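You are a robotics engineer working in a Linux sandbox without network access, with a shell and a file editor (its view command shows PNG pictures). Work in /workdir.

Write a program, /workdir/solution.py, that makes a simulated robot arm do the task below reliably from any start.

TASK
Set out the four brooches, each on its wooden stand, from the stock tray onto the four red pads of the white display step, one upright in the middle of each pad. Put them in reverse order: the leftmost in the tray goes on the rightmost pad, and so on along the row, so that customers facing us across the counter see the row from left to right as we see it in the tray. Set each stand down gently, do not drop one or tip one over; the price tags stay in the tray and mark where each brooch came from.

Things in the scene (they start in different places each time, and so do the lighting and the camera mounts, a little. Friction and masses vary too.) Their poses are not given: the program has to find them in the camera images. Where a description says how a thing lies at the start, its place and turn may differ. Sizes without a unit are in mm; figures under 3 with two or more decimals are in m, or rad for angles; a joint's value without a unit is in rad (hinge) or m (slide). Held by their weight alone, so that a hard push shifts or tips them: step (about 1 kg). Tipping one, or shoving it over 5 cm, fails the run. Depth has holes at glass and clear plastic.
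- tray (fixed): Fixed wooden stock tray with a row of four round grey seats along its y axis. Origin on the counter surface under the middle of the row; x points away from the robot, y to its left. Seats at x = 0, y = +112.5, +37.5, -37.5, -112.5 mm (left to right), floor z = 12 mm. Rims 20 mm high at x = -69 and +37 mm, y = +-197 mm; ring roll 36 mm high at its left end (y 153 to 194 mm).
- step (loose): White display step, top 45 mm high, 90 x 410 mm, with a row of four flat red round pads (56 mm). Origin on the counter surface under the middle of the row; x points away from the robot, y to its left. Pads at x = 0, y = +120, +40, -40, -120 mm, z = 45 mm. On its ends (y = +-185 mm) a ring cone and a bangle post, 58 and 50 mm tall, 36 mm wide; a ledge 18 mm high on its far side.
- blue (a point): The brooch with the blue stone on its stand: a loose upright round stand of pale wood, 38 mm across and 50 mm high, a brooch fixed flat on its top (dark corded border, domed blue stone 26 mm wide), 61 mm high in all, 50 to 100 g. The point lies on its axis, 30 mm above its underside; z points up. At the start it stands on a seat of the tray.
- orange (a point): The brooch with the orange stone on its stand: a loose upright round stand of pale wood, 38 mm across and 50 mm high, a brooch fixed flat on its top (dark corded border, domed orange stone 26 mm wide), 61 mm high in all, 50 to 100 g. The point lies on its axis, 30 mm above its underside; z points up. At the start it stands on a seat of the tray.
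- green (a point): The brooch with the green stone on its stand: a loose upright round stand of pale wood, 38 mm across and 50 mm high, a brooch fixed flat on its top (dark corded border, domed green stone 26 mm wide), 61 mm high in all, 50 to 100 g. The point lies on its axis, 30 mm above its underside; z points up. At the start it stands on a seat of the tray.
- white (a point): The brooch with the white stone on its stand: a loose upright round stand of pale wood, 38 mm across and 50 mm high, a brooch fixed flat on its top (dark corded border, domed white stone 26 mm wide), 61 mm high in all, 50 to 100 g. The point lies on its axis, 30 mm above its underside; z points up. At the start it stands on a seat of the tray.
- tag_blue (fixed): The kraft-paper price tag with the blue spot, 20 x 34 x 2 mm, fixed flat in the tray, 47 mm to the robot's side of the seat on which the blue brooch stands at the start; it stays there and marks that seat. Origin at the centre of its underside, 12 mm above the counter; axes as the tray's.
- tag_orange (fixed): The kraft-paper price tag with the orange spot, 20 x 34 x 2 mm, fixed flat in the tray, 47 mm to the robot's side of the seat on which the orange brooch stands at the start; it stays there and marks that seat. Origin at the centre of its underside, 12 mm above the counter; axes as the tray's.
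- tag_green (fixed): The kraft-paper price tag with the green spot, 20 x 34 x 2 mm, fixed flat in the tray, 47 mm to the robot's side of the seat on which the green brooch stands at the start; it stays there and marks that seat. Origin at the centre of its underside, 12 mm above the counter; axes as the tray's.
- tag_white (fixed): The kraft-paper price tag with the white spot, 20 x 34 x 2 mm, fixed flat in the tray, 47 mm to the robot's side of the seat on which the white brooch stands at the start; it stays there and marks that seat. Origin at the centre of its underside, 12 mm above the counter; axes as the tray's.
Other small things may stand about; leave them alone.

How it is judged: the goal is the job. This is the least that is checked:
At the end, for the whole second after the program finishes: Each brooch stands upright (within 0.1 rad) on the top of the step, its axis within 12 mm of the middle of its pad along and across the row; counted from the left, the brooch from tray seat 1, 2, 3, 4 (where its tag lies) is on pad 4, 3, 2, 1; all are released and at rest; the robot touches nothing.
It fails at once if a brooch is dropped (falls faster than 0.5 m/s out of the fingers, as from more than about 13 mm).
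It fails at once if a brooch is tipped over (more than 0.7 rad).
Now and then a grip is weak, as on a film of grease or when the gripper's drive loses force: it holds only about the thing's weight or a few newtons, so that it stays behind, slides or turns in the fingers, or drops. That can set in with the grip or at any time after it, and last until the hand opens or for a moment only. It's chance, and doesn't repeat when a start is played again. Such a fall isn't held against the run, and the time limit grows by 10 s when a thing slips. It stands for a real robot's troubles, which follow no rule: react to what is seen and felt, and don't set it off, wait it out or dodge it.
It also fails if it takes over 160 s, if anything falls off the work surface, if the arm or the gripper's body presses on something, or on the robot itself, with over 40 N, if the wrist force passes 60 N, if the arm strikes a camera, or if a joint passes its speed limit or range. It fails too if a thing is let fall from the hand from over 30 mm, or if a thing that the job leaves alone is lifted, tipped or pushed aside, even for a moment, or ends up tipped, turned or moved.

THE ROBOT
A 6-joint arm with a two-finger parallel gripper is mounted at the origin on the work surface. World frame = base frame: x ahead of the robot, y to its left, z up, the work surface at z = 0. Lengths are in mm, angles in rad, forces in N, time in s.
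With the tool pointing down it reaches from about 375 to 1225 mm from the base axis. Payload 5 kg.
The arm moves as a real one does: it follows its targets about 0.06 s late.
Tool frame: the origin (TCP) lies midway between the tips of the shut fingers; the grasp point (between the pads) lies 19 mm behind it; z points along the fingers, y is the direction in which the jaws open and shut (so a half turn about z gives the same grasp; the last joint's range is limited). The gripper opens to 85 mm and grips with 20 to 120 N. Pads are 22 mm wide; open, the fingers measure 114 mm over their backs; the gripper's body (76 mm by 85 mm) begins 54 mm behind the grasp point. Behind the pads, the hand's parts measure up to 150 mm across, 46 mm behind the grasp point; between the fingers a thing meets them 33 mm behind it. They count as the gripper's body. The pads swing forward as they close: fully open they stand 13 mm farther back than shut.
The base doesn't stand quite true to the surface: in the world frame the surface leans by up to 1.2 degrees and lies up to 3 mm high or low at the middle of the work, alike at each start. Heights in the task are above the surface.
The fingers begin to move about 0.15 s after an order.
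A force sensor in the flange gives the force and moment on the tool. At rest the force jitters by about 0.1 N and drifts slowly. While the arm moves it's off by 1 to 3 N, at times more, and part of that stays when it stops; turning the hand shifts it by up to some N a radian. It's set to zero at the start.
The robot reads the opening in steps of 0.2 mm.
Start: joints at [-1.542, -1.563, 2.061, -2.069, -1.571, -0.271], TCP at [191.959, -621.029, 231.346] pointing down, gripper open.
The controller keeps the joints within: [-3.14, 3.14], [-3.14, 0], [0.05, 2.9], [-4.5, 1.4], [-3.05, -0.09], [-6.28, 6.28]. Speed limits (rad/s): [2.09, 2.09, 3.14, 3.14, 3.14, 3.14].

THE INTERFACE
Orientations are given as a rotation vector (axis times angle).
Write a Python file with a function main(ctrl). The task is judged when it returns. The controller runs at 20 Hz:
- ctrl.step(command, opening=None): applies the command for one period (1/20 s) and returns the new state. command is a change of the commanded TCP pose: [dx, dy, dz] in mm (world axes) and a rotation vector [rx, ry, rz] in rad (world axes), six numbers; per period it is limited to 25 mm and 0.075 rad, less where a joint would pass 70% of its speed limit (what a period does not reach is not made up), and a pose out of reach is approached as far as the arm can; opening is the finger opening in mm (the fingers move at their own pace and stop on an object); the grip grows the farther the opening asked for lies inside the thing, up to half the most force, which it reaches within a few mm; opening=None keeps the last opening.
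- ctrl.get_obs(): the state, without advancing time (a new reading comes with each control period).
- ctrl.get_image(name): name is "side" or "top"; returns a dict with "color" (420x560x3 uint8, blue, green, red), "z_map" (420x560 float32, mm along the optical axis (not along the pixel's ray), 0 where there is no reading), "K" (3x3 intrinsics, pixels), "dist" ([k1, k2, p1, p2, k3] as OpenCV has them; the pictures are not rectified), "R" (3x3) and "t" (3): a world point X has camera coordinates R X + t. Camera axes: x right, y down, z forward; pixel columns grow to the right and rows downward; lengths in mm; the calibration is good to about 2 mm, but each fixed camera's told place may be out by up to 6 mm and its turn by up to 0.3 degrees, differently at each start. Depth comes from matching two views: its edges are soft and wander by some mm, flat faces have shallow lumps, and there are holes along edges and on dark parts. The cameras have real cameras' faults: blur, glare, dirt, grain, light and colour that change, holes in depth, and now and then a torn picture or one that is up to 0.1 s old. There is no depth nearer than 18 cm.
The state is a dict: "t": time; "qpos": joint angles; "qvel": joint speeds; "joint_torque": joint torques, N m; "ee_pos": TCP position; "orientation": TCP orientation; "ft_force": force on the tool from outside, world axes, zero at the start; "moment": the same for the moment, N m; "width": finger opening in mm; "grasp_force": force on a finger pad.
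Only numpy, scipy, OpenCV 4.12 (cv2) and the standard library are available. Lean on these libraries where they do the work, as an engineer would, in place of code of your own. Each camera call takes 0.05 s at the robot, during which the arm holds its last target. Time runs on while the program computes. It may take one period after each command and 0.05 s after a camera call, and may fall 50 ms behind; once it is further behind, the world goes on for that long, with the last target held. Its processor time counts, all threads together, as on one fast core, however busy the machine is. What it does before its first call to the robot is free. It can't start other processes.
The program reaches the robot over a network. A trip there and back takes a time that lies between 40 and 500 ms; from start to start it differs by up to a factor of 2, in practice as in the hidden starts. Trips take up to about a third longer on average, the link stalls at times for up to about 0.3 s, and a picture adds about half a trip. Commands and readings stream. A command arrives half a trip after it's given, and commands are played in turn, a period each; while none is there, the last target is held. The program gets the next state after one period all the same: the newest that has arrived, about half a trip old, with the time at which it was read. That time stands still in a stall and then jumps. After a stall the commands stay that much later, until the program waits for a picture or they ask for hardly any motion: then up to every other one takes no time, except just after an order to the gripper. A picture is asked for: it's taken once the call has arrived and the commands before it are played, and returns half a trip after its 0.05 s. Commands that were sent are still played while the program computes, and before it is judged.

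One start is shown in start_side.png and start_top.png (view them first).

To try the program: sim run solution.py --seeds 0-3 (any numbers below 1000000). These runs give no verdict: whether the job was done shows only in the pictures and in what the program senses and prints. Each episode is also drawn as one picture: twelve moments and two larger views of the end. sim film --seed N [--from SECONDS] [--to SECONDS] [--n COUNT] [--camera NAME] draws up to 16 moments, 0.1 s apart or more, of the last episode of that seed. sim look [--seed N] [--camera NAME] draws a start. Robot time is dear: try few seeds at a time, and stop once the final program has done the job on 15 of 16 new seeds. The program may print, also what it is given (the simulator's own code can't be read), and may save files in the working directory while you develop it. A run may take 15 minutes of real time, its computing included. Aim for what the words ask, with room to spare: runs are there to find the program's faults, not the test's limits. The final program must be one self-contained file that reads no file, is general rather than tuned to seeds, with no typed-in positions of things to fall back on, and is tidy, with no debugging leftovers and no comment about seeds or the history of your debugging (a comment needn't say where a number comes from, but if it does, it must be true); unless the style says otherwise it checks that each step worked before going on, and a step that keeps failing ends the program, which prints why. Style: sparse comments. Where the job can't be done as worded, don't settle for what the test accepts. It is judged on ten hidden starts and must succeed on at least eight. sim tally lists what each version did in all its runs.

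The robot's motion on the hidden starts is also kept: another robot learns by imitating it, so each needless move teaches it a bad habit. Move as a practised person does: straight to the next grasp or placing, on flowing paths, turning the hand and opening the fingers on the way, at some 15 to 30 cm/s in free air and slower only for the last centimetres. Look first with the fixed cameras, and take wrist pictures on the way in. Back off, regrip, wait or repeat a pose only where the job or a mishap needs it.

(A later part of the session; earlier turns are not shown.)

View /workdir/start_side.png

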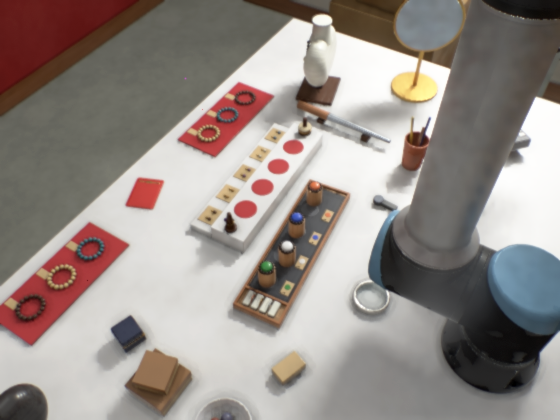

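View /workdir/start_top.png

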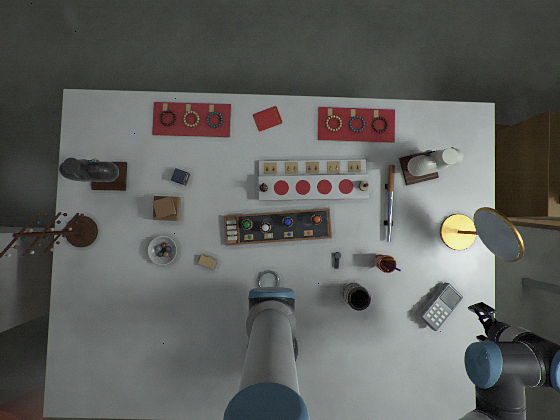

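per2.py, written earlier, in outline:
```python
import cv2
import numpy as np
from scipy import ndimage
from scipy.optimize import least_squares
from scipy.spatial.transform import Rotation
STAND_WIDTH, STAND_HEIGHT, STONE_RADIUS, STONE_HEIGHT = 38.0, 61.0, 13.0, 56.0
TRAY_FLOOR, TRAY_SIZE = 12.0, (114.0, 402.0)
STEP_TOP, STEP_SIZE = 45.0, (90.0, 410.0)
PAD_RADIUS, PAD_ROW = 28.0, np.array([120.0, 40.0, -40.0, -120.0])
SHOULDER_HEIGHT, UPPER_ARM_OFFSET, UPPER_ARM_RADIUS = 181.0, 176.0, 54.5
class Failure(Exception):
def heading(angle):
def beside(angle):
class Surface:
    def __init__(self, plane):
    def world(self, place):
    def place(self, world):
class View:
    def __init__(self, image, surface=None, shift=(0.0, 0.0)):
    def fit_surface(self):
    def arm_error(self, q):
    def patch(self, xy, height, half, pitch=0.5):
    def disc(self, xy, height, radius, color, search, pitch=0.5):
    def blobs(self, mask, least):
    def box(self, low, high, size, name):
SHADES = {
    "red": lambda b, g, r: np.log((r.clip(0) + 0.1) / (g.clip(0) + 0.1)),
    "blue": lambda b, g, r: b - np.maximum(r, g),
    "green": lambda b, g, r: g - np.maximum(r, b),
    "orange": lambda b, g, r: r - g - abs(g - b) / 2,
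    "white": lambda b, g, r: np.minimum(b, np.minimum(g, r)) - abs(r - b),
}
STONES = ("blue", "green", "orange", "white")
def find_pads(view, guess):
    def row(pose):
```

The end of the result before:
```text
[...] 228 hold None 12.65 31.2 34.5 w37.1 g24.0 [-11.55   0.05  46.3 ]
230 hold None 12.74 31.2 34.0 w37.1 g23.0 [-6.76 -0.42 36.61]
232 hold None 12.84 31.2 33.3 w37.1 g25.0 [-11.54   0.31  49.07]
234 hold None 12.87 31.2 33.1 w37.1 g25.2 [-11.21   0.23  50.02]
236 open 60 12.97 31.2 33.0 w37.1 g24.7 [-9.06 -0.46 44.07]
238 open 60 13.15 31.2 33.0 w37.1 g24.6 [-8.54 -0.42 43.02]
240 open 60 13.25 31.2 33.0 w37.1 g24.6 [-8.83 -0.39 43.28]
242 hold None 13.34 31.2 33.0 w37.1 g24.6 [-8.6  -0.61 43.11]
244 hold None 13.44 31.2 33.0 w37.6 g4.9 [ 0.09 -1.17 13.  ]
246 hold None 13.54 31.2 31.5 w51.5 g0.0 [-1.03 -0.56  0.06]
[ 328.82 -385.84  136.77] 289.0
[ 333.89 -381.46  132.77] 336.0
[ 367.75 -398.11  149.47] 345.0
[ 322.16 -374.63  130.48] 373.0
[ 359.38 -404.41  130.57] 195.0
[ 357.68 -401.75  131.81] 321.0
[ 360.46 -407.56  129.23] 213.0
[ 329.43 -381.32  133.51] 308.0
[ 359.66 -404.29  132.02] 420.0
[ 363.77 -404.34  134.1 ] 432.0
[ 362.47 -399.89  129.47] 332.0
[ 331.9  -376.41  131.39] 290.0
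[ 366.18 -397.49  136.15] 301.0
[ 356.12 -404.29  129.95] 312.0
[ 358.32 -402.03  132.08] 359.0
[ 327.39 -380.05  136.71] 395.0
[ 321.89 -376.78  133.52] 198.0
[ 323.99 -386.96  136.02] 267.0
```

```bash
cd /workdir; cat > mot.py <<'E'


def hop(start, end, cruise, rise, drop, sweep=45.0):
    """A path that leaves straight up by `rise`, crosses at `cruise` and arrives straight down by `drop`."""
    cruise = max(cruise, start[2] + rise, end[2] + drop)
    across = np.append((end - start)[:2], 0.0)
    sweep = across * min(0.5, sweep / max(np.linalg.norm(across), 1e-6))
    t = np.linspace(0, 1, 30)[:, None]

    def bend(foot, straight, towards):
        corner = np.append(foot[:2], cruise)
        return corner + (1 - t) ** 2 * UP * (foot[2] + straight - cruise) + t ** 2 * towards

    return np.vstack([start, bend(start, rise, sweep), bend(end, drop, -sweep)[::-1], end])


def pointing_down(jaw_turn):
    return Rotation.from_euler("xz", [np.pi, jaw_turn - np.pi / 2])


class Arm:
    """Streams the hand's target pose, kept in the counter's frame."""

    def __init__(self, ctrl, surface):
        self.ctrl, self.surface = ctrl, surface
        self.state = ctrl.get_obs()
        self.at = surface.place(self.state["ee_pos"])
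        self.attitude = surface.tilt.inv() * Rotation.from_rotvec(self.state["orientation"])
        self.order = None
        self.holding = False
        self.empty_readings = 0

    def step(self, at=None, attitude=None):
        at = self.at if at is None else at
        attitude = self.attitude if attitude is None else attitude
        tilt = self.surface.tilt
        change = tilt.apply([at - self.at, (attitude * self.attitude.inv()).as_rotvec()])
        self.state = self.ctrl.step(change.ravel(), self.order)
        self.at, self.attitude, self.order = at, attitude, None
        empty = self.holding and self.state["grasp_force"] < 0.15
        self.empty_readings = self.empty_readings + 1 if empty else 0
        if self.empty_readings >= 3:
            raise Mishap("it slipped out of the fingers")

    def wait(self, done, seconds):
        for _ in range(round(seconds / PERIOD)):
            if done():
                return True
            self.step()
        return done()

    def lag(self):
        return np.linalg.norm(self.surface.place(self.state["ee_pos"]) - self.at)

    def follow(self, path, attitude, landing=25.0):
        """Runs along the path, turning the hand as it crosses and slowing to `landing` at its end."""
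        arc = np.append(0, np.cumsum(np.linalg.norm(np.diff(path, axis=0), axis=1) + 1e-9))
        s = np.linspace(0, arc[-1], int(arc[-1]) + 4)
        points = np.column_stack([np.interp(s, arc, c) for c in path.T])
        crossed = np.append(0, np.cumsum(np.linalg.norm(np.diff(points[:, :2], axis=0), axis=1) + 1e-9))
        share = np.sin(np.pi / 2 * crossed / crossed[-1]) ** 2
        start, turn = self.attitude, (attitude * self.attitude.inv()).as_rotvec()
        ds = s[1]
        direction = ndimage.gaussian_filter1d(np.gradient(points, ds, axis=0), 4, axis=0)
        curvature = np.linalg.norm(np.gradient(direction, ds, axis=0), axis=1)
        speed = np.min([np.full(len(s), SPEED), landing + 5.5 * (s[-1] - s),
                        np.sqrt(2 * ACCELERATION / (curvature + 1e-9)),
                        TURN_RATE / (np.linalg.norm(turn) * np.gradient(share, ds) + 1e-9)], axis=0)
        speed[0] = 0.0
        gain = 2 * ACCELERATION * s
        squared = np.minimum.accumulate(speed ** 2 - gain) + gain
        squared = np.minimum.accumulate((squared + gain)[::-1])[::-1] - gain
        speed = np.sqrt(squared.clip(0))
        times = np.append(0, np.cumsum(2 * ds / (speed[1:] + speed[:-1])))
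        for t in np.linspace(0, times[-1], int(times[-1] / PERIOD) + 2)[1:]:
            self.step(np.array([np.interp(t, times, c) for c in points.T]),
                      Rotation.from_rotvec(turn * np.interp(t, times, share)) * start)

    def grip(self):
        """Grips lightly, so that a stand that meets something yields in the fingers."""
        opening = GRIP_OPENING
        for _ in range(4):
            self.order = opening
            if self.wait(lambda: self.state["grasp_force"] > LEAST_GRIP, 1.0):
                self.holding = True
                return
            opening -= 0.25
        raise Mishap("the fingers found no hold")

    def touch_down(self):
        """Lowers the held stand the last bit, until the wrist feels it stand."""
        floor = self.at[2] - 4.0
        while self.state["ft_force"][2] < TOUCH_FORCE or self.lag() > 30:
            if self.at[2] < floor:
                return
            self.step(self.at - UP * CREEP * PERIOD)

    def release(self):
        self.holding = False
        self.order = OPENING
        for _ in range(5):
            self.step()


UP = np.array([0.0, 0.0, 1.0])
PERIOD = 0.05
SPEED, ACCELERATION, TURN_RATE, CREEP = 280.0, 800.0, 1.0, 1.5
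OPENING, GRIP_OPENING, LEAST_GRIP, TOUCH_FORCE = 60.0, 37.2, 4.0, 2.5
TIP_HEIGHT = 18.0
class Mishap(Exception):
    pass


def main(ctrl):
    q = ctrl.get_obs()['qpos']
    T, S = View(ctrl.get_image('top')), View(ctrl.get_image('side'))
    c, a = T.box(36, 150, STEP_SIZE, 'step'); tr, ta = T.box(6, 90, TRAY_SIZE, 'tray')
    pt, at = find_pads(T, c + np.outer(PAD_ROW, beside(a))); ps, _ = find_pads(S, pt)
    sh = ((ps - pt).mean(0) - T.arm_error(q) - S.arm_error(q)) / 2
    st = [v + sh for v in find_stands(T, tr, ta).values()]; pads = pt + sh
    arm = Arm(ctrl, Surface((T.surface.plane + S.surface.plane) / 2))
    arm.order = OPENING
    try:
        for k in (3, 0, 2, 1):
            s = np.append(st[k], TRAY_FLOOR + TIP_HEIGHT)
            arm.follow(hop(arm.at, s, 130, 0 if k == 3 else 28, 50, 170 if k == 3 else 50), pointing_down(ta))
            arm.grip()
            p = np.append(pads[3 - k], STEP_TOP + TIP_HEIGHT + 0.7)
            arm.follow(hop(arm.at, p, 113, 10, 12), pointing_down(at), 6)
            arm.touch_down()
            arm.release()
    except Mishap as e:
        print('MISHAP', k, e, arm.state['t'], arm.at)
        arm.holding = False
        arm.wait(lambda: False, 0.6)
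        ctrl.get_image('side')
        arm.release()
    arm.follow(hop(arm.at, np.append(pads[3] - 90 * beside(at), 220), 220, 30, 0), arm.attitude, 60)
    ctrl.get_image('top'); ctrl.get_image('side')
E
cat > harness.txt <<'E'


_main = main
def main(ctrl):
    import pickle
    class P:
        log=[];ims=[]
        def step(s,c,opening=None):
            o=ctrl.step(c,opening);s.log.append(dict(o,cmd=np.array(c),op=opening));return o
        def get_obs(s):return ctrl.get_obs()
        def get_image(s,n):
            i=ctrl.get_image(n);s.ims.append((n,len(s.log),i));return i
    p=P()
    try:_main(p)
    finally:
        name='r/%08d.pk'%(int(p.ims[0][2]['color'].sum())%10**8);print(name)
        pickle.dump((p.log,p.ims),open(name,'wb'))
        seg=[i for i,l in enumerate(p.log) if l['op'] is not None and l['op']>45]+[len(p.log)]
        for a,b in zip(seg,seg[1:]):
            L=p.log[a+16:b+12];g=np.array([l['grasp_force'] for l in L]);on=np.nonzero(g>.15)[0]
            if len(on)>8:
                h=g[on[0]+2:on[-1]-1];print('t %.1f grip %.1f..%.1f w %.1f fz max %.1f orders'%(L[on[0]]['t'],h.min(),h.max(),L[on[3]]['width'],max(l['ft_force'][2] for l in L)),[round(l['op'],2) for l in p.log[a:b] if l['op'] is not None])
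E
mkdir -p r; cat per2.py mot.py harness.txt > x3.py; sim run x3.py --seeds 20-25
```

```text
seed 20: ran (30.52 s, 0.92 s of it while the program computed)
  peaks (forces smoothed over 0.04 s; joint_speed as a share of its limit): {'wrist_N': 11.09, 'joint_speed': 0.29}
  printed:
    r/74902056.pk
    t 5.7 grip 12.2..13.1 w 37.4 fz max 10.9 orders [60.0, 37.2]
    t 10.8 grip 13.2..13.9 w 37.4 fz max 9.6 orders [60.0, 37.2]
    t 17.8 grip 17.8..18.5 w 37.6 fz max 10.1 orders [60.0, 37.2]
    t 22.9 grip 9.2..10.2 w 37.4 fz max 11.6 orders [60.0, 37.2]
seed 21: ran (30.17 s, 1.04 s of it while the program computed)
  peaks (forces smoothed over 0.04 s; joint_speed as a share of its limit): {'wrist_N': 14.38, 'joint_speed': 0.28}
  printed:
    r/57701160.pk
    t 5.5 grip 10.8..12.3 w 37.4 fz max 14.9 orders [60.0, 37.2]
    t 12.6 grip 11.9..12.8 w 37.4 fz max 9.6 orders [60.0, 37.2]
    t 17.4 grip 16.4..17.2 w 37.6 fz max 9.7 orders [60.0, 37.2]
    t 23.4 grip 17.5..18.5 w 37.6 fz max 11.0 orders [60.0, 37.2]
seed 22: ran (30.64 s, 0.83 s of it while the program computed)
  peaks (forces smoothed over 0.04 s; joint_speed as a share of its limit): {'wrist_N': 12.43, 'joint_speed': 0.27}
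  printed:
    r/65030947.pk
    t 6.0 grip 7.3..8.4 w 37.3 fz max 10.2 orders [60.0, 37.2]
    t 12.1 grip 10.1..11.5 w 37.4 fz max 12.5 orders [60.0, 37.2]
    t 17.7 grip 16.3..17.3 w 37.6 fz max 12.1 orders [60.0, 37.2]
    t 23.3 grip 9.2..15.1 w 37.6 fz max 11.9 orders [60.0, 37.2]
seed 23: ran (28.1 s, 1.02 s of it while the program computed)
  peaks (forces smoothed over 0.04 s; joint_speed as a share of its limit): {'wrist_N': 12.07, 'joint_speed': 0.27}
  printed:
    r/50289657.pk
    t 5.6 grip 10.9..11.6 w 37.4 fz max 9.8 orders [60.0, 37.2]
    t 11.1 grip 18.0..19.0 w 37.6 fz max 11.7 orders [60.0, 37.2]
    t 16.3 grip 10.8..11.7 w 37.4 fz max 10.6 orders [60.0, 37.2]
    t 21.2 grip 14.8..15.7 w 37.4 fz max 11.6 orders [60.0, 37.2]
seed 24: ran (27.14 s, 0.19 s of it while the program computed)
  peaks (forces smoothed over 0.04 s; joint_speed as a share of its limit): {'wrist_N': 11.0, 'joint_speed': 0.27}
  printed:
    r/63815494.pk
    t 4.7 grip 10.3..11.4 w 37.4 fz max 9.0 orders [60.0, 37.2]
    t 10.0 grip 14.6..15.5 w 37.4 fz max 11.1 orders [60.0, 37.2]
    t 15.5 grip 14.7..15.4 w 37.4 fz max 9.5 orders [60.0, 37.2]
    t 20.6 grip 13.0..13.9 w 37.4 fz max 10.5 orders [60.0, 37.2]
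seed 25: ran (26.11 s, 0.15 s of it while the program computed)
  peaks (forces smoothed over 0.04 s; joint_speed as a share of its limit): {'wrist_N': 9.5, 'joint_speed': 0.25}
  printed:
    r/82520958.pk
    t 4.3 grip 11.8..12.5 w 37.4 fz max 8.1 orders [60.0, 37.2]
    t 9.6 grip 15.1..15.8 w 37.4 fz max 8.7 orders [60.0, 37.2]
    t 14.8 grip 17.4..18.2 w 37.6 fz max 9.2 orders [60.0, 37.2]
    t 19.7 grip 7.6..8.6 w 37.4 fz max 9.6 orders [60.0, 37.2]
seed 20 drawn, picture: /workdir/pics/film_26_20.png
seed 21 drawn, picture: /workdir/pics/film_26_21.png
seed 22 drawn, picture: /workdir/pics/film_26_22.png
seed 23 drawn, picture: /workdir/pics/film_26_23.png
seed 24 drawn, picture: /workdir/pics/film_26_24.png
seed 25 drawn, picture: /workdir/pics/film_26_25.png
6 run
```

View /workdir/pics/film_26_22.png

```bash
cd /workdir; cat > lg.py <<'E'
import pickle,sys,numpy as np
np.set_printoptions(precision=1,suppress=True,linewidth=200)
L,I=pickle.load(open('r/%s.pk'%sys.argv[1],'rb'))
for i,l in enumerate(L):
    if float(sys.argv[2])<l['t']<float(sys.argv[3]):print(i,'%.2f'%l['t'],l['cmd'][:3],l['op'],l['ee_pos'],'w%.1f g%.2f'%(l['width'],l['grasp_force']),l['ft_force'])
E
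python3 lg.py 65030947 22.5 28.5; cat > fin.py <<'E'
from per2 import *
import pickle,glob,sys,os
np.set_printoptions(precision=1,suppress=True,linewidth=200)
ims=[]
for f in sorted(glob.glob('r/*.pk'),key=os.path.getmtime)[-int(sys.argv[1]):]:
    L,I=pickle.load(open(f,'rb'))
    T=View(I[0][2]);c,a=T.box(36,150,STEP_SIZE,'');tr,ta=T.box(6,90,TRAY_SIZE,'');pt,at=find_pads(T,c+np.outer(PAD_ROW,beside(a)));st=list(find_stands(T,tr,ta))[::-1]
    S=View(I[1][2]);ps,_=find_pads(S,pt)
    T2=View([i[2] for i in I if i[0]=='top'][-1],T.surface);S2=View([i[2] for i in I if i[0]=='side'][-1],S.surface)
    for V,P in((T2,pt),(S2,ps)):
        r=[V.disc(p,101,13,k,14) for p,k in zip(P,st)];print(f,*[x[0]-p for x,p in zip(r,P)],['%.2f'%x[1] for x in r])
    ims.append(np.hstack([cv2.resize(np.rot90(V.patch(pt.mean(0),45,220,1.)[::-1][:,130:330],1),None,fx=2,fy=2)[70:330] for V in (T2,S2)]))
cv2.imwrite('o.png',(np.vstack(ims)*200).clip(0,255).astype(np.uint8))
E
python3 fin.py 6
```

View /workdir/o.png

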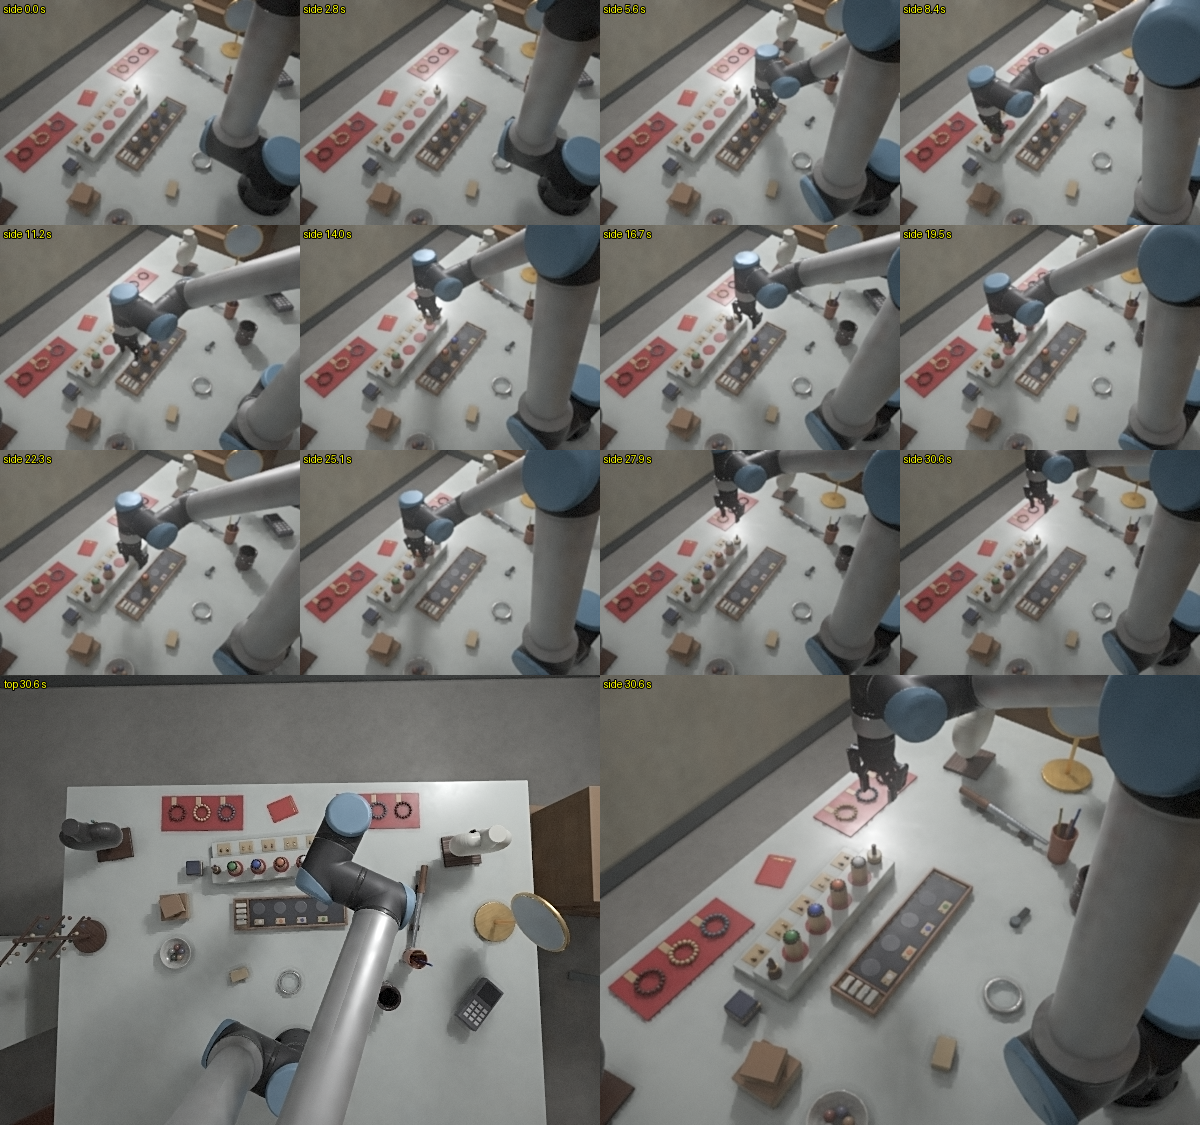

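```text
416 22.55 [0. 0. 0.] 37.2 [516.5  57.6  96.5] w59.9 g0.00 [-2.4 -0.4  1.6]
417 22.72 [0. 0. 0.] None [514.8  57.3  58.3] w59.9 g0.00 [ 0.7  0.  -0.3]
418 22.74 [0. 0. 0.] None [514.9  57.4  54.4] w59.9 g0.00 [-0.1 -0.  -0.2]
419 22.79 [0. 0. 0.] None [515.   57.5  47.9] w59.9 g0.00 [-0.1  0.3  0.6]
420 22.84 [0. 0. 0.] None [515.1  57.5  42.9] w59.9 g0.00 [-0.5 -0.5  0.2]
421 22.84 [0. 0. 0.] None [515.1  57.5  42.9] w59.9 g0.00 [-0.5 -0.5  0.2]
422 22.84 [0. 0. 0.] None [515.1  57.5  42.9] w59.9 g0.00 [-0.5 -0.5  0.2]
423 22.84 [0. 0. 0.] None [515.1  57.5  42.9] w59.9 g0.00 [-0.5 -0.5  0.2]
424 23.02 [0. 0. 0.] None [515.4  57.6  33.4] w59.9 g0.00 [-0.4  0.4 -0. ]
425 23.12 [0. 0. 0.] None [515.4  57.7  31.8] w59.9 g0.00 [-0.5  0.5  0. ]
426 23.17 [0. 0. 0.] None [515.4  57.7  31.8] w59.9 g0.00 [-0.2  0.6  0.1]
427 23.22 [0. 0. 0.] None [515.5  57.7  31.9] w54.2 g0.00 [-0.4  0.5 -0. ]
428 23.27 [0. 0. 0.] None [515.5  57.6  31.9] w46.8 g0.00 [-0.5  0.5  0.2]
429 23.32 [0. 0. 0.] None [515.5  57.6  32. ] w39.2 g0.21 [-0.5  0.5  0.2]
430 23.34 [0. 0. 0.] None [515.5  57.6  32. ] w37.6 g9.19 [-1.6  0.7  5.1]
431 23.34 [-0. -0.  1.] None [515.5  57.6  32. ] w37.6 g9.19 [-1.6  0.7  5.1]
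432 23.35 [-0. -0.  3.] None [515.6  57.6  32. ] w37.6 g12.09 [-1.4  0.5  4.5]
433 23.40 [-0.1 -0.1  4.9] None [515.6  57.6  32. ] w37.4 g14.29 [-1.   0.6  2.2]
434 23.45 [-0.  -0.1  6.9] None [515.6  57.6  32.1] w37.4 g14.30 [-0.9  0.4  2.1]
435 23.50 [ 0.3 -0.1  8.9] None [515.6  57.6  32. ] w37.4 g14.30 [-0.9  0.6  2. ]
436 23.65 [ 1.  -0.2 10.8] None [515.6  57.6  32.1] w37.4 g14.31 [-0.9  0.5  1.8]
437 23.72 [ 2.4 -0.3 12.6] None [515.6  57.6  32.1] w37.4 g14.31 [-0.8  0.4  1.9]
438 23.77 [ 4.7 -0.4 13. ] None [515.6  57.6  32.1] w37.4 g14.31 [-1.   0.4  2. ]
439 23.82 [ 7.3 -0.5 10.9] None [515.5  57.6  32.3] w37.4 g14.27 [-0.8  0.7 -0.9]
440 23.88 [ 9.4 -0.6  7.2] None [515.3  57.6  33.9] w37.4 g14.28 [-0.5  0.8 -0.9]
441 23.93 [11.7 -0.7  3.8] None [515.1  57.6  37.3] w37.4 g14.28 [ 0.1 -0.  -1. ]
442 23.98 [13.7 -0.7  0.7] None [515.   57.5  42.8] w37.4 g14.29 [ 0.   0.5 -0.1]
443 23.99 [13.9 -0.7  0.2] None [515.   57.5  45.1] w37.4 g14.29 [-0.8 -1.1 -1.1]
444 24.04 [13.9 -0.7  0.2] None [515.2  57.4  53.2] w37.4 g14.29 [-0.7 -0.8 -1.6]
445 24.09 [13.9 -0.7  0.2] None [516.   57.3  62.6] w37.4 g14.29 [-1.6 -0.2  3.7]
446 24.18 [13.9 -0.7  0.1] None [519.   57.   79.4] w37.4 g14.29 [-2.3 -1.  -1.6]
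447 24.23 [13.8 -0.7 -1.5] None [523.8  56.5  91.8] w37.4 g14.29 [-1.4  0.4  0.1]
448 24.27 [11.9 -0.6 -4.3] None [531.3  56.  102.9] w37.4 g14.29 [-1.1  0.6  0.3]
449 24.30 [ 8.4 -0.3 -6.9] None [535.8  55.7 107.2] w37.4 g14.29 [-1.3  1.4  1.4]
450 24.35 [ 4.7 -0.1 -7.7] None [546.5  55.  113.2] w37.4 g14.29 [-1.3  1.5  0.7]
451 24.40 [ 2.1 -0.  -6.8] None [559.2  54.3 115.8] w37.4 g14.29 [-1.6 -1.1  1.3]
452 24.45 [ 0.8  0.  -5.3] None [572.8  53.5 116.4] w37.4 g14.29 [-1.   0.4  0.3]
453 24.47 [ 0.2  0.  -4.1] None [577.3  53.3 116.4] w37.4 g14.29 [-2.2  0.7  0.2]
454 24.52 [ 0.   0.  -3.1] None [591.1  52.6 116.3] w37.4 g14.29 [-1.3  2.1 -1.1]
455 24.57 [ 0.   0.  -2.4] None [604.9  51.9 116.3] w37.4 g14.29 [-1.3  1.1  0.1]
456 24.66 [ 0.   0.  -1.8] None [630.4  50.5 115.3] w37.4 g14.29 [-0.7 -0.3  1.5]
457 24.71 [ 0.   0.  -1.4] None [643.   49.8 112.2] w37.4 g14.29 [0.8 0.4 2.8]
458 24.76 [ 0.   0.  -1.1] None [652.8  49.3 106.5] w37.4 g14.30 [0.6 1.  0.4]
459 24.81 [ 0.   0.  -0.8] None [658.8  49.1  99.1] w37.4 g14.30 [ 1.7  0.2 -1.2]
460 24.86 [ 0.   0.  -0.6] None [661.6  49.1  91.7] w37.4 g14.30 [0.7 0.  0.3]
461 24.91 [ 0.   0.  -0.4] None [662.6  49.2  85.5] w37.4 g14.29 [ 1.2  0.7 -0.9]
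462 24.97 [ 0.   0.  -0.4] None [662.9  49.3  80.2] w37.4 g14.29 [ 0.2 -0.  -0.7]
463 25.02 [ 0.   0.  -0.1] None [662.9  49.4  76.8] w37.4 g14.29 [-0.6 -0.  -0. ]
464 25.07 [ 0.   0.  -0.1] None [662.9  49.4  74.3] w37.4 g14.29 [-0.8  0.9 -0.2]
465 25.08 [ 0.   0.  -0.1] None [662.9  49.4  73.6] w37.4 g14.29 [-1.3  0.7 -0.5]
466 25.13 [ 0.   0.  -0.1] None [663.   49.4  71.9] w37.4 g14.29 [-1.2  0.7 -0.2]
467 25.18 [ 0.   0.  -0.1] None [663.   49.4  70.6] w37.4 g14.29 [-0.3  0.3 -0.5]
468 25.23 [ 0.   0.  -0.1] None [663.1  49.5  69.6] w37.4 g14.29 [-0.5 -0.1 -0.4]
469 25.30 [ 0.   0.  -0.1] None [663.1  49.5  68.6] w37.4 g14.29 [-0.6 -0.1 -0.2]
470 25.35 [ 0.   0.  -0.1] None [663.1  49.5  68.1] w37.4 g14.29 [-0.3  0.4 -0.1]
471 25.43 [ 0.   0.  -0.1] None [663.1  49.5  67.6] w37.4 g14.29 [-0.5  0.7 -0.3]
472 25.48 [ 0.   0.  -0.1] None [663.1  49.5  67.4] w37.4 g14.29 [-0.2  0.8 -0.2]
473 25.52 [ 0.   0.  -0.1] None [663.1  49.5  67.3] w37.4 g14.29 [-0.3  0.6 -0.3]
474 25.55 [ 0.   0.  -0.1] None [663.1  49.5  67.4] w37.4 g14.29 [-0.2  1.  -0.4]
475 25.57 [ 0.   0.  -0.1] None [663.1  49.5  67.3] w37.4 g14.29 [-0.3  0.6 -0.3]
476 25.62 [ 0.   0.  -0.1] None [663.2  49.5  67.3] w37.4 g14.29 [-0.5  0.5 -0.4]
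477 25.68 [ 0.   0.  -0.1] None [663.2  49.5  67.2] w37.4 g14.29 [-0.4  0.6 -0.5]
478 25.74 [ 0.   0.  -0.1] None [663.2  49.5  67.1] w37.4 g14.29 [-0.1  0.5 -0.4]
479 25.79 [ 0.   0.  -0.1] None [663.2  49.5  67.1] w37.4 g14.29 [-0.2  0.7 -0.6]
480 25.84 [ 0.   0.  -0.1] None [663.2  49.5  67. ] w37.4 g14.29 [-0.2  0.8 -0.3]
481 25.89 [ 0.   0.  -0.1] None [663.2  49.5  66.9] w37.4 g14.29 [-0.2  0.7 -0.2]
482 25.94 [ 0.   0.  -0.1] None [663.2  49.5  66.8] w37.4 g14.29 [-0.2  0.5 -0.6]
483 25.99 [ 0.   0.  -0.1] None [663.2  49.5  66.7] w37.4 g14.29 [-0.4  0.7 -0.1]
484 26.07 [ 0.   0.  -0.1] None [663.2  49.5  66.7] w37.4 g14.46 [-0.8  0.6  2.1]
485 26.12 [ 0.   0.  -0.1] None [663.3  49.5  66.6] w37.4 g14.54 [-1.1  0.8  3. ]
486 26.17 [0. 0. 0.] 60.0 [663.3  49.4  66.6] w37.4 g14.69 [-1.5  0.8  5.2]
487 26.22 [0. 0. 0.] None [663.5  49.4  66.6] w37.4 g14.79 [-1.6  0.7  6.4]
488 26.27 [0. 0. 0.] None [663.5  49.4  66.6] w37.4 g14.85 [-1.7  0.7  7.1]
489 26.32 [0. 0. 0.] None [663.5  49.4  66.6] w37.4 g14.91 [-1.7  0.9  8. ]
490 26.38 [0. 0. 0.] None [663.6  49.4  66.5] w37.4 g15.00 [-2.3  0.8  9. ]
491 26.43 [-0. -0.  1.] None [663.7  49.4  66.5] w37.4 g15.08 [-2.4  0.8  9.9]
492 26.48 [-0.  -0.   2.9] None [663.7  49.4  66.5] w37.4 g15.07 [-2.4  0.7  9.9]
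493 26.50 [-0.1 -0.1  4.8] None [663.7  49.4  66.5] w37.4 g15.11 [-2.6  0.6 10.2]
494 26.50 [-0.1 -0.1  6.8] None [663.7  49.4  66.5] w37.4 g15.11 [-2.6  0.6 10.2]
495 26.51 [-0.1 -0.1  8.7] None [663.7  49.4  66.5] w37.4 g15.13 [-2.7  0.7 10.5]
496 26.56 [-0.1 -0.2 10.7] None [663.7  49.4  66.5] w37.4 g15.22 [-2.7  0.7 11.5]
497 26.61 [-0.2 -0.4 12.6] None [663.8  49.4  66.5] w37.4 g15.23 [-2.8  0.7 11.9]
498 26.77 [-0.1 -0.7 13.7] None [663.4  49.5  66. ] w47.0 g0.00 [-0.4  0.6  0.2]
499 26.82 [-0.1 -1.1 13.7] None [663.3  49.5  65.9] w53.1 g0.00 [-0.3  0.5  0.6]
500 26.82 [-0.1 -1.6 13.7] None [663.3  49.5  65.9] w53.1 g0.00 [-0.3  0.5  0.6]
501 26.82 [-0.  -2.2 13.6] None [663.3  49.5  65.9] w53.1 g0.00 [-0.3  0.5  0.6]
502 26.87 [ 0.  -3.1 13.4] None [663.1  49.5  66.2] w59.4 g0.00 [-0.3  0.5 -0.1]
503 26.92 [ 0.1 -4.3 13.1] None [663.   49.5  67.7] w59.9 g0.00 [-0.9  0.5 -0.6]
504 26.97 [ 0.3 -6.2 12.3] None [662.9  49.4  71.1] w59.9 g0.00 [-1.6  1.  -0.6]
505 27.12 [ 0.5 -7.9  9.5] None [662.5  49.1  94.8] w59.9 g0.00 [-0.6 -0.  -1.3]
506 27.13 [ 0.6 -9.2  5.4] None [662.5  49.1  96.7] w59.9 g0.00 [-1.1  0.7 -1.4]
507 27.13 [  0.8 -10.9   1.6] None [662.5  49.1  96.7] w59.9 g0.00 [-1.1  0.7 -1.4]
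508 27.17 [  1.  -13.   -0.1] None [662.4  48.9 104.3] w59.9 g0.00 [-0.1  1.9 -0. ]
509 27.22 [  1.1 -13.7  -0.2] None [662.3  48.4 117.3] w59.9 g0.00 [ 0.5  0.2 -1.6]
510 27.27 [  1.1 -13.7  -0.2] None [662.3  47.6 131.1] w59.9 g0.00 [-0.4  1.1 -0.2]
511 27.41 [  1.1 -13.7  -0.2] None [662.3  42.5 170.1] w59.9 g0.00 [-0.9  1.2  0.4]
512 27.45 [  1.1 -13.7  -0.2] None [662.4  39.8 181.2] w59.9 g0.00 [-1.1  2.4 -0.3]
513 27.50 [  1.  -13.3  -0.2] None [662.6  35.4 194.3] w59.9 g0.00 [0.4 1.2 0.8]
514 27.55 [  0.9 -11.4  -0.1] None [663.   29.3 206.4] w59.9 g0.00 [-1.   0.6  1.1]
515 27.60 [ 0.7 -9.5 -0.1] None [663.6  21.5 216. ] w59.9 g0.00 [-0.9  1.4  2.8]
516 27.60 [ 0.6 -7.6 -0.1] None [663.6  21.5 216. ] w59.9 g0.00 [-0.9  1.4  2.8]
517 27.62 [ 0.4 -5.8 -0.1] None [664.   17.1 219.4] w59.9 g0.00 [-0.7  1.8  2. ]
518 27.68 [ 0.3 -4.4 -0.1] None [664.8   7.  223.3] w59.9 g0.00 [0.  3.4 2.6]
519 27.73 [ 0.3 -3.4 -0. ] None [665.6  -4.8 224.1] w59.9 g0.00 [ 0.9  1.1 -1.1]
r/50289657.pk [-0.5 -2. ] [-0.5 -0.5] [ 0.5 -1.5] [-0.5  0. ] ['0.71', '0.23', '0.37', '0.68']
r/50289657.pk [ 0.5 -0.5] [-0.5  0. ] [-1.  1.] [-1.5  1.5] ['0.55', '0.21', '0.21', '0.38']
r/57701160.pk [ 0.5 -1.5] [0. 0.] [ 1.5 -1. ] [ 0.5 -1. ] ['0.46', '0.23', '0.40', '0.87']
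r/57701160.pk [ 1.  -0.5] [-0.5  1.5] [0.  0.5] [0.  0.5] ['0.37', '0.18', '0.20', '0.48']
r/74902056.pk [1.5 1. ] [ 0.5 -0.5] [0.5 0.5] [ 1.  -0.5] ['0.26', '0.52', '0.47', '0.25']
r/74902056.pk [0. 1.] [-1.5  2. ] [-0.5  2. ] [ 0.5 -0.5] ['0.25', '0.40', '0.42', '0.28']
r/65030947.pk [-0.5 -1.5] [-0.5 -1.5] [-1. -1.] [-1.5  0. ] ['0.35', '0.56', '0.29', '0.29']
r/65030947.pk [-0.5  0. ] [0. 0.] [-0.5 -0.5] [ -2.5 -11. ] ['0.26', '0.41', '0.25', '0.30']
r/63815494.pk [-0.5 -2. ] [-2.  0.] [-0.5  0. ] [-0.5  1. ] ['0.37', '0.23', '0.63', '0.86']
r/63815494.pk [-1.   0.5] [-1.  1.] [-0.5  2. ] [-1.   2.5] ['0.24', '0.21', '0.42', '0.41']
r/82520958.pk [-1. -2.] [-3.  0.] [-2.5 -0.5] [-2.5  1. ] ['0.41', '0.31', '0.69', '0.86']
r/82520958.pk [-2.5  0. ] [-2.  0.] [-3.  1.] [-3.5  1.5] ['0.32', '0.29', '0.41', '0.57']
```

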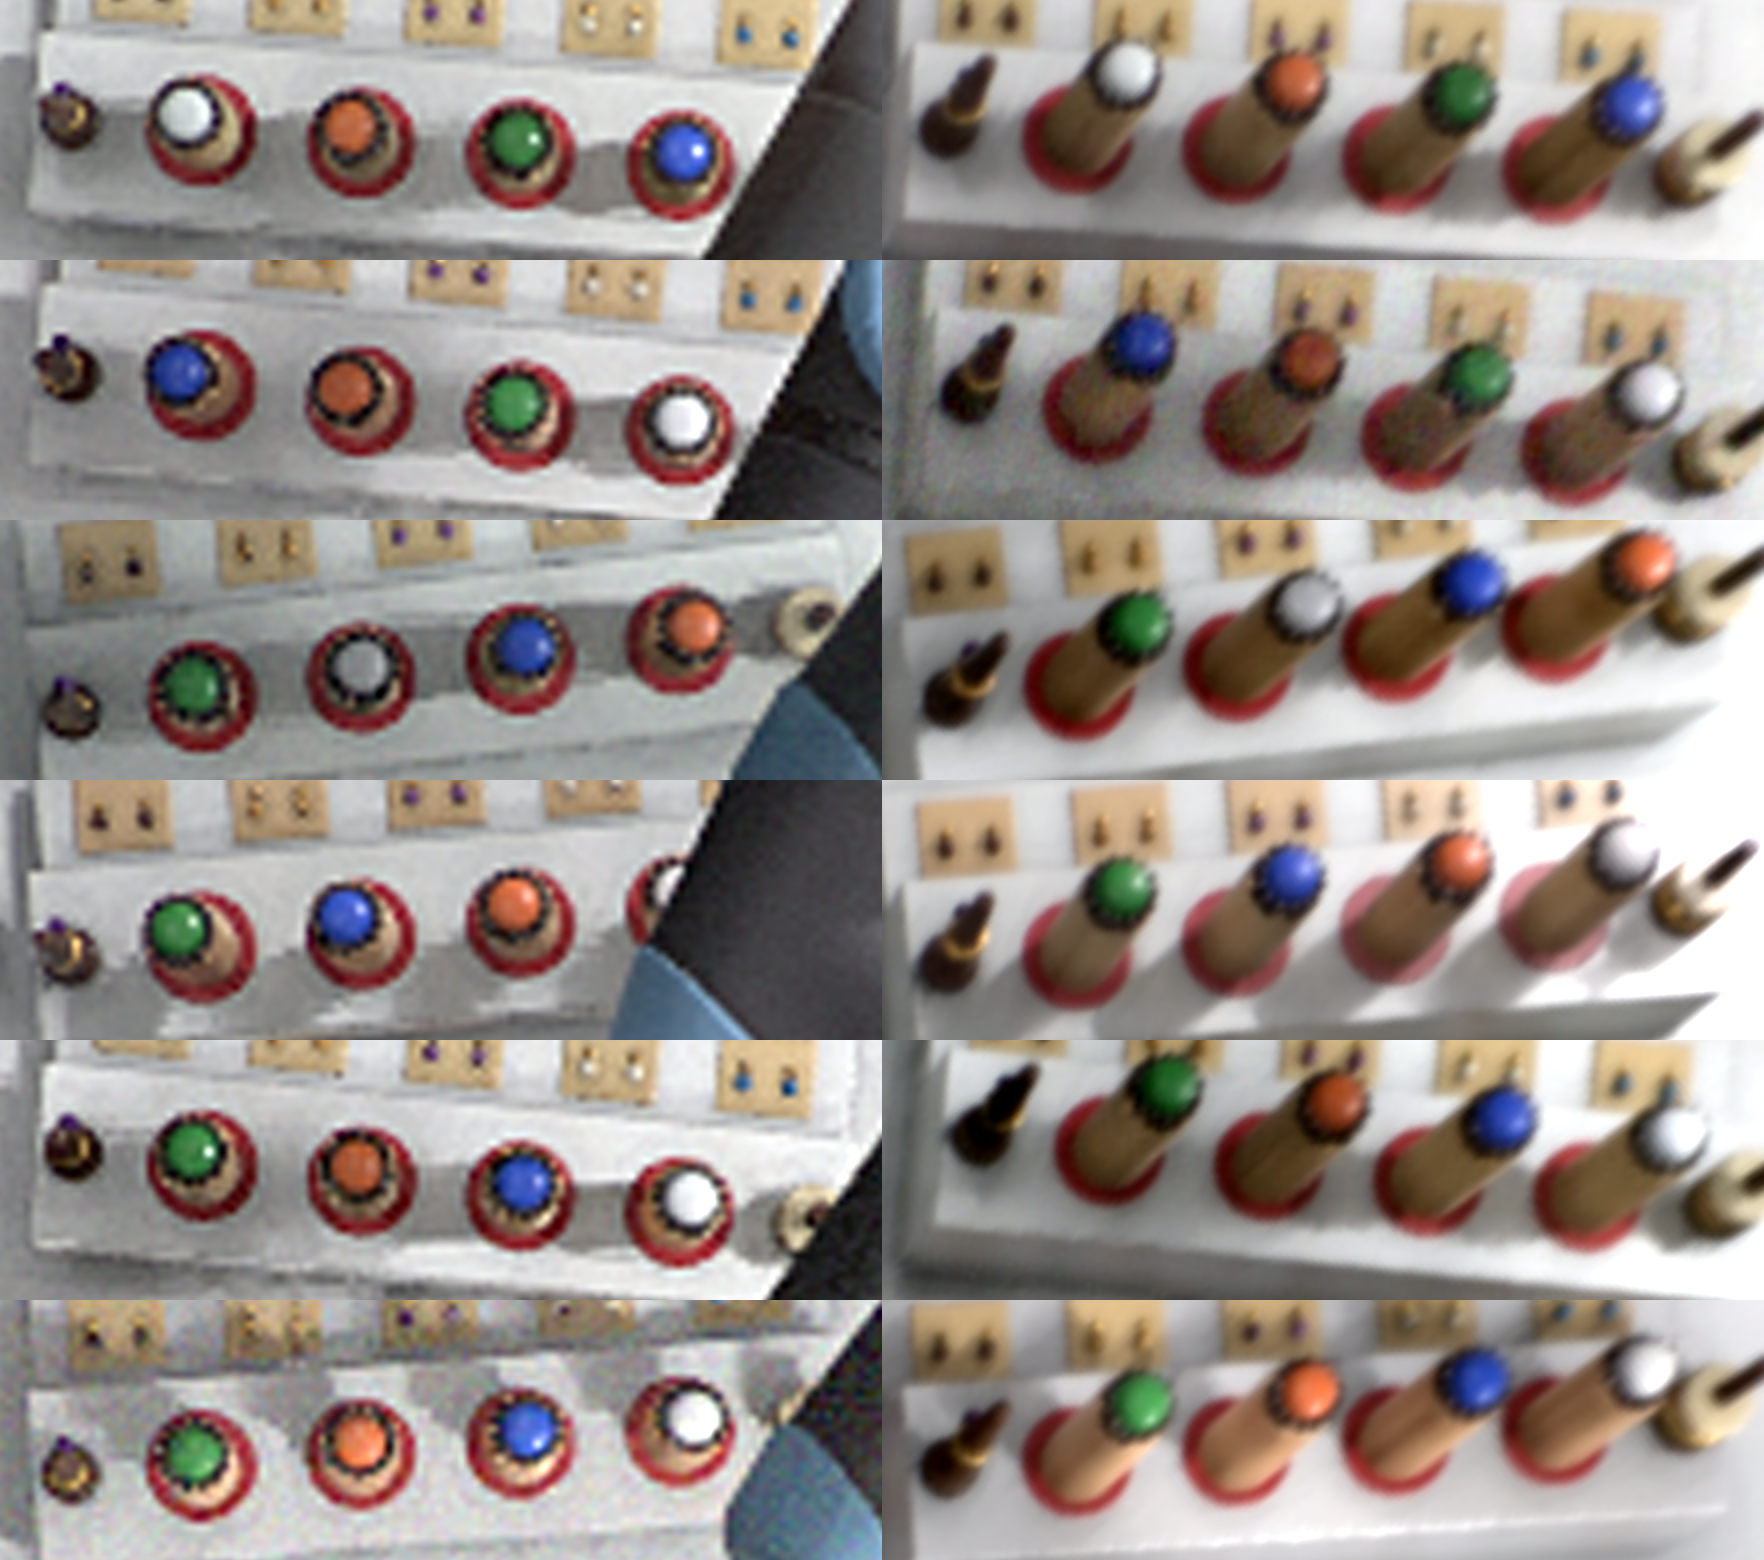

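```bash
cd /workdir; cat > cs.py <<'E'
from per2 import *
import pickle,glob
for f in sorted(glob.glob('r/*.pk')):
    L,I=pickle.load(open(f,'rb'));sf=Surface((View(I[0][2]).surface.plane+View(I[1][2]).surface.plane)/2)
    o=[]
    for i,l in enumerate(L):
        if l['op']==60 and i>0:o.append(round(sf.place(L[i]['ee_pos'])[2]-63,2))
    print(f,np.array(o),sf.plane*[1e3,1e3,1])
E
python3 cs.py
```

```text
r/50289657.pk [-0.11 -0.04 -0.07 -0.06] [11.95741055 11.37617648 -7.97402691]
r/57701160.pk [-1.63  0.03 -1.   -0.47] [14.42403166 14.48554372 -9.03436977]
r/63815494.pk [-0.12 -0.18 -0.1  -0.16] [12.54860061 10.94155003 -5.92953423]
r/65030947.pk [-0.58 -0.15 -0.37 -0.29] [13.48574674 12.4543081  -5.70546326]
r/74902056.pk [ 0.43 -1.19 -0.16 -0.72] [11.88312192  7.90749808 -4.13287732]
r/82520958.pk [ 0.03 -0.04 -0.01 -0.11] [11.93982176 10.80169858 -7.64976435]
```

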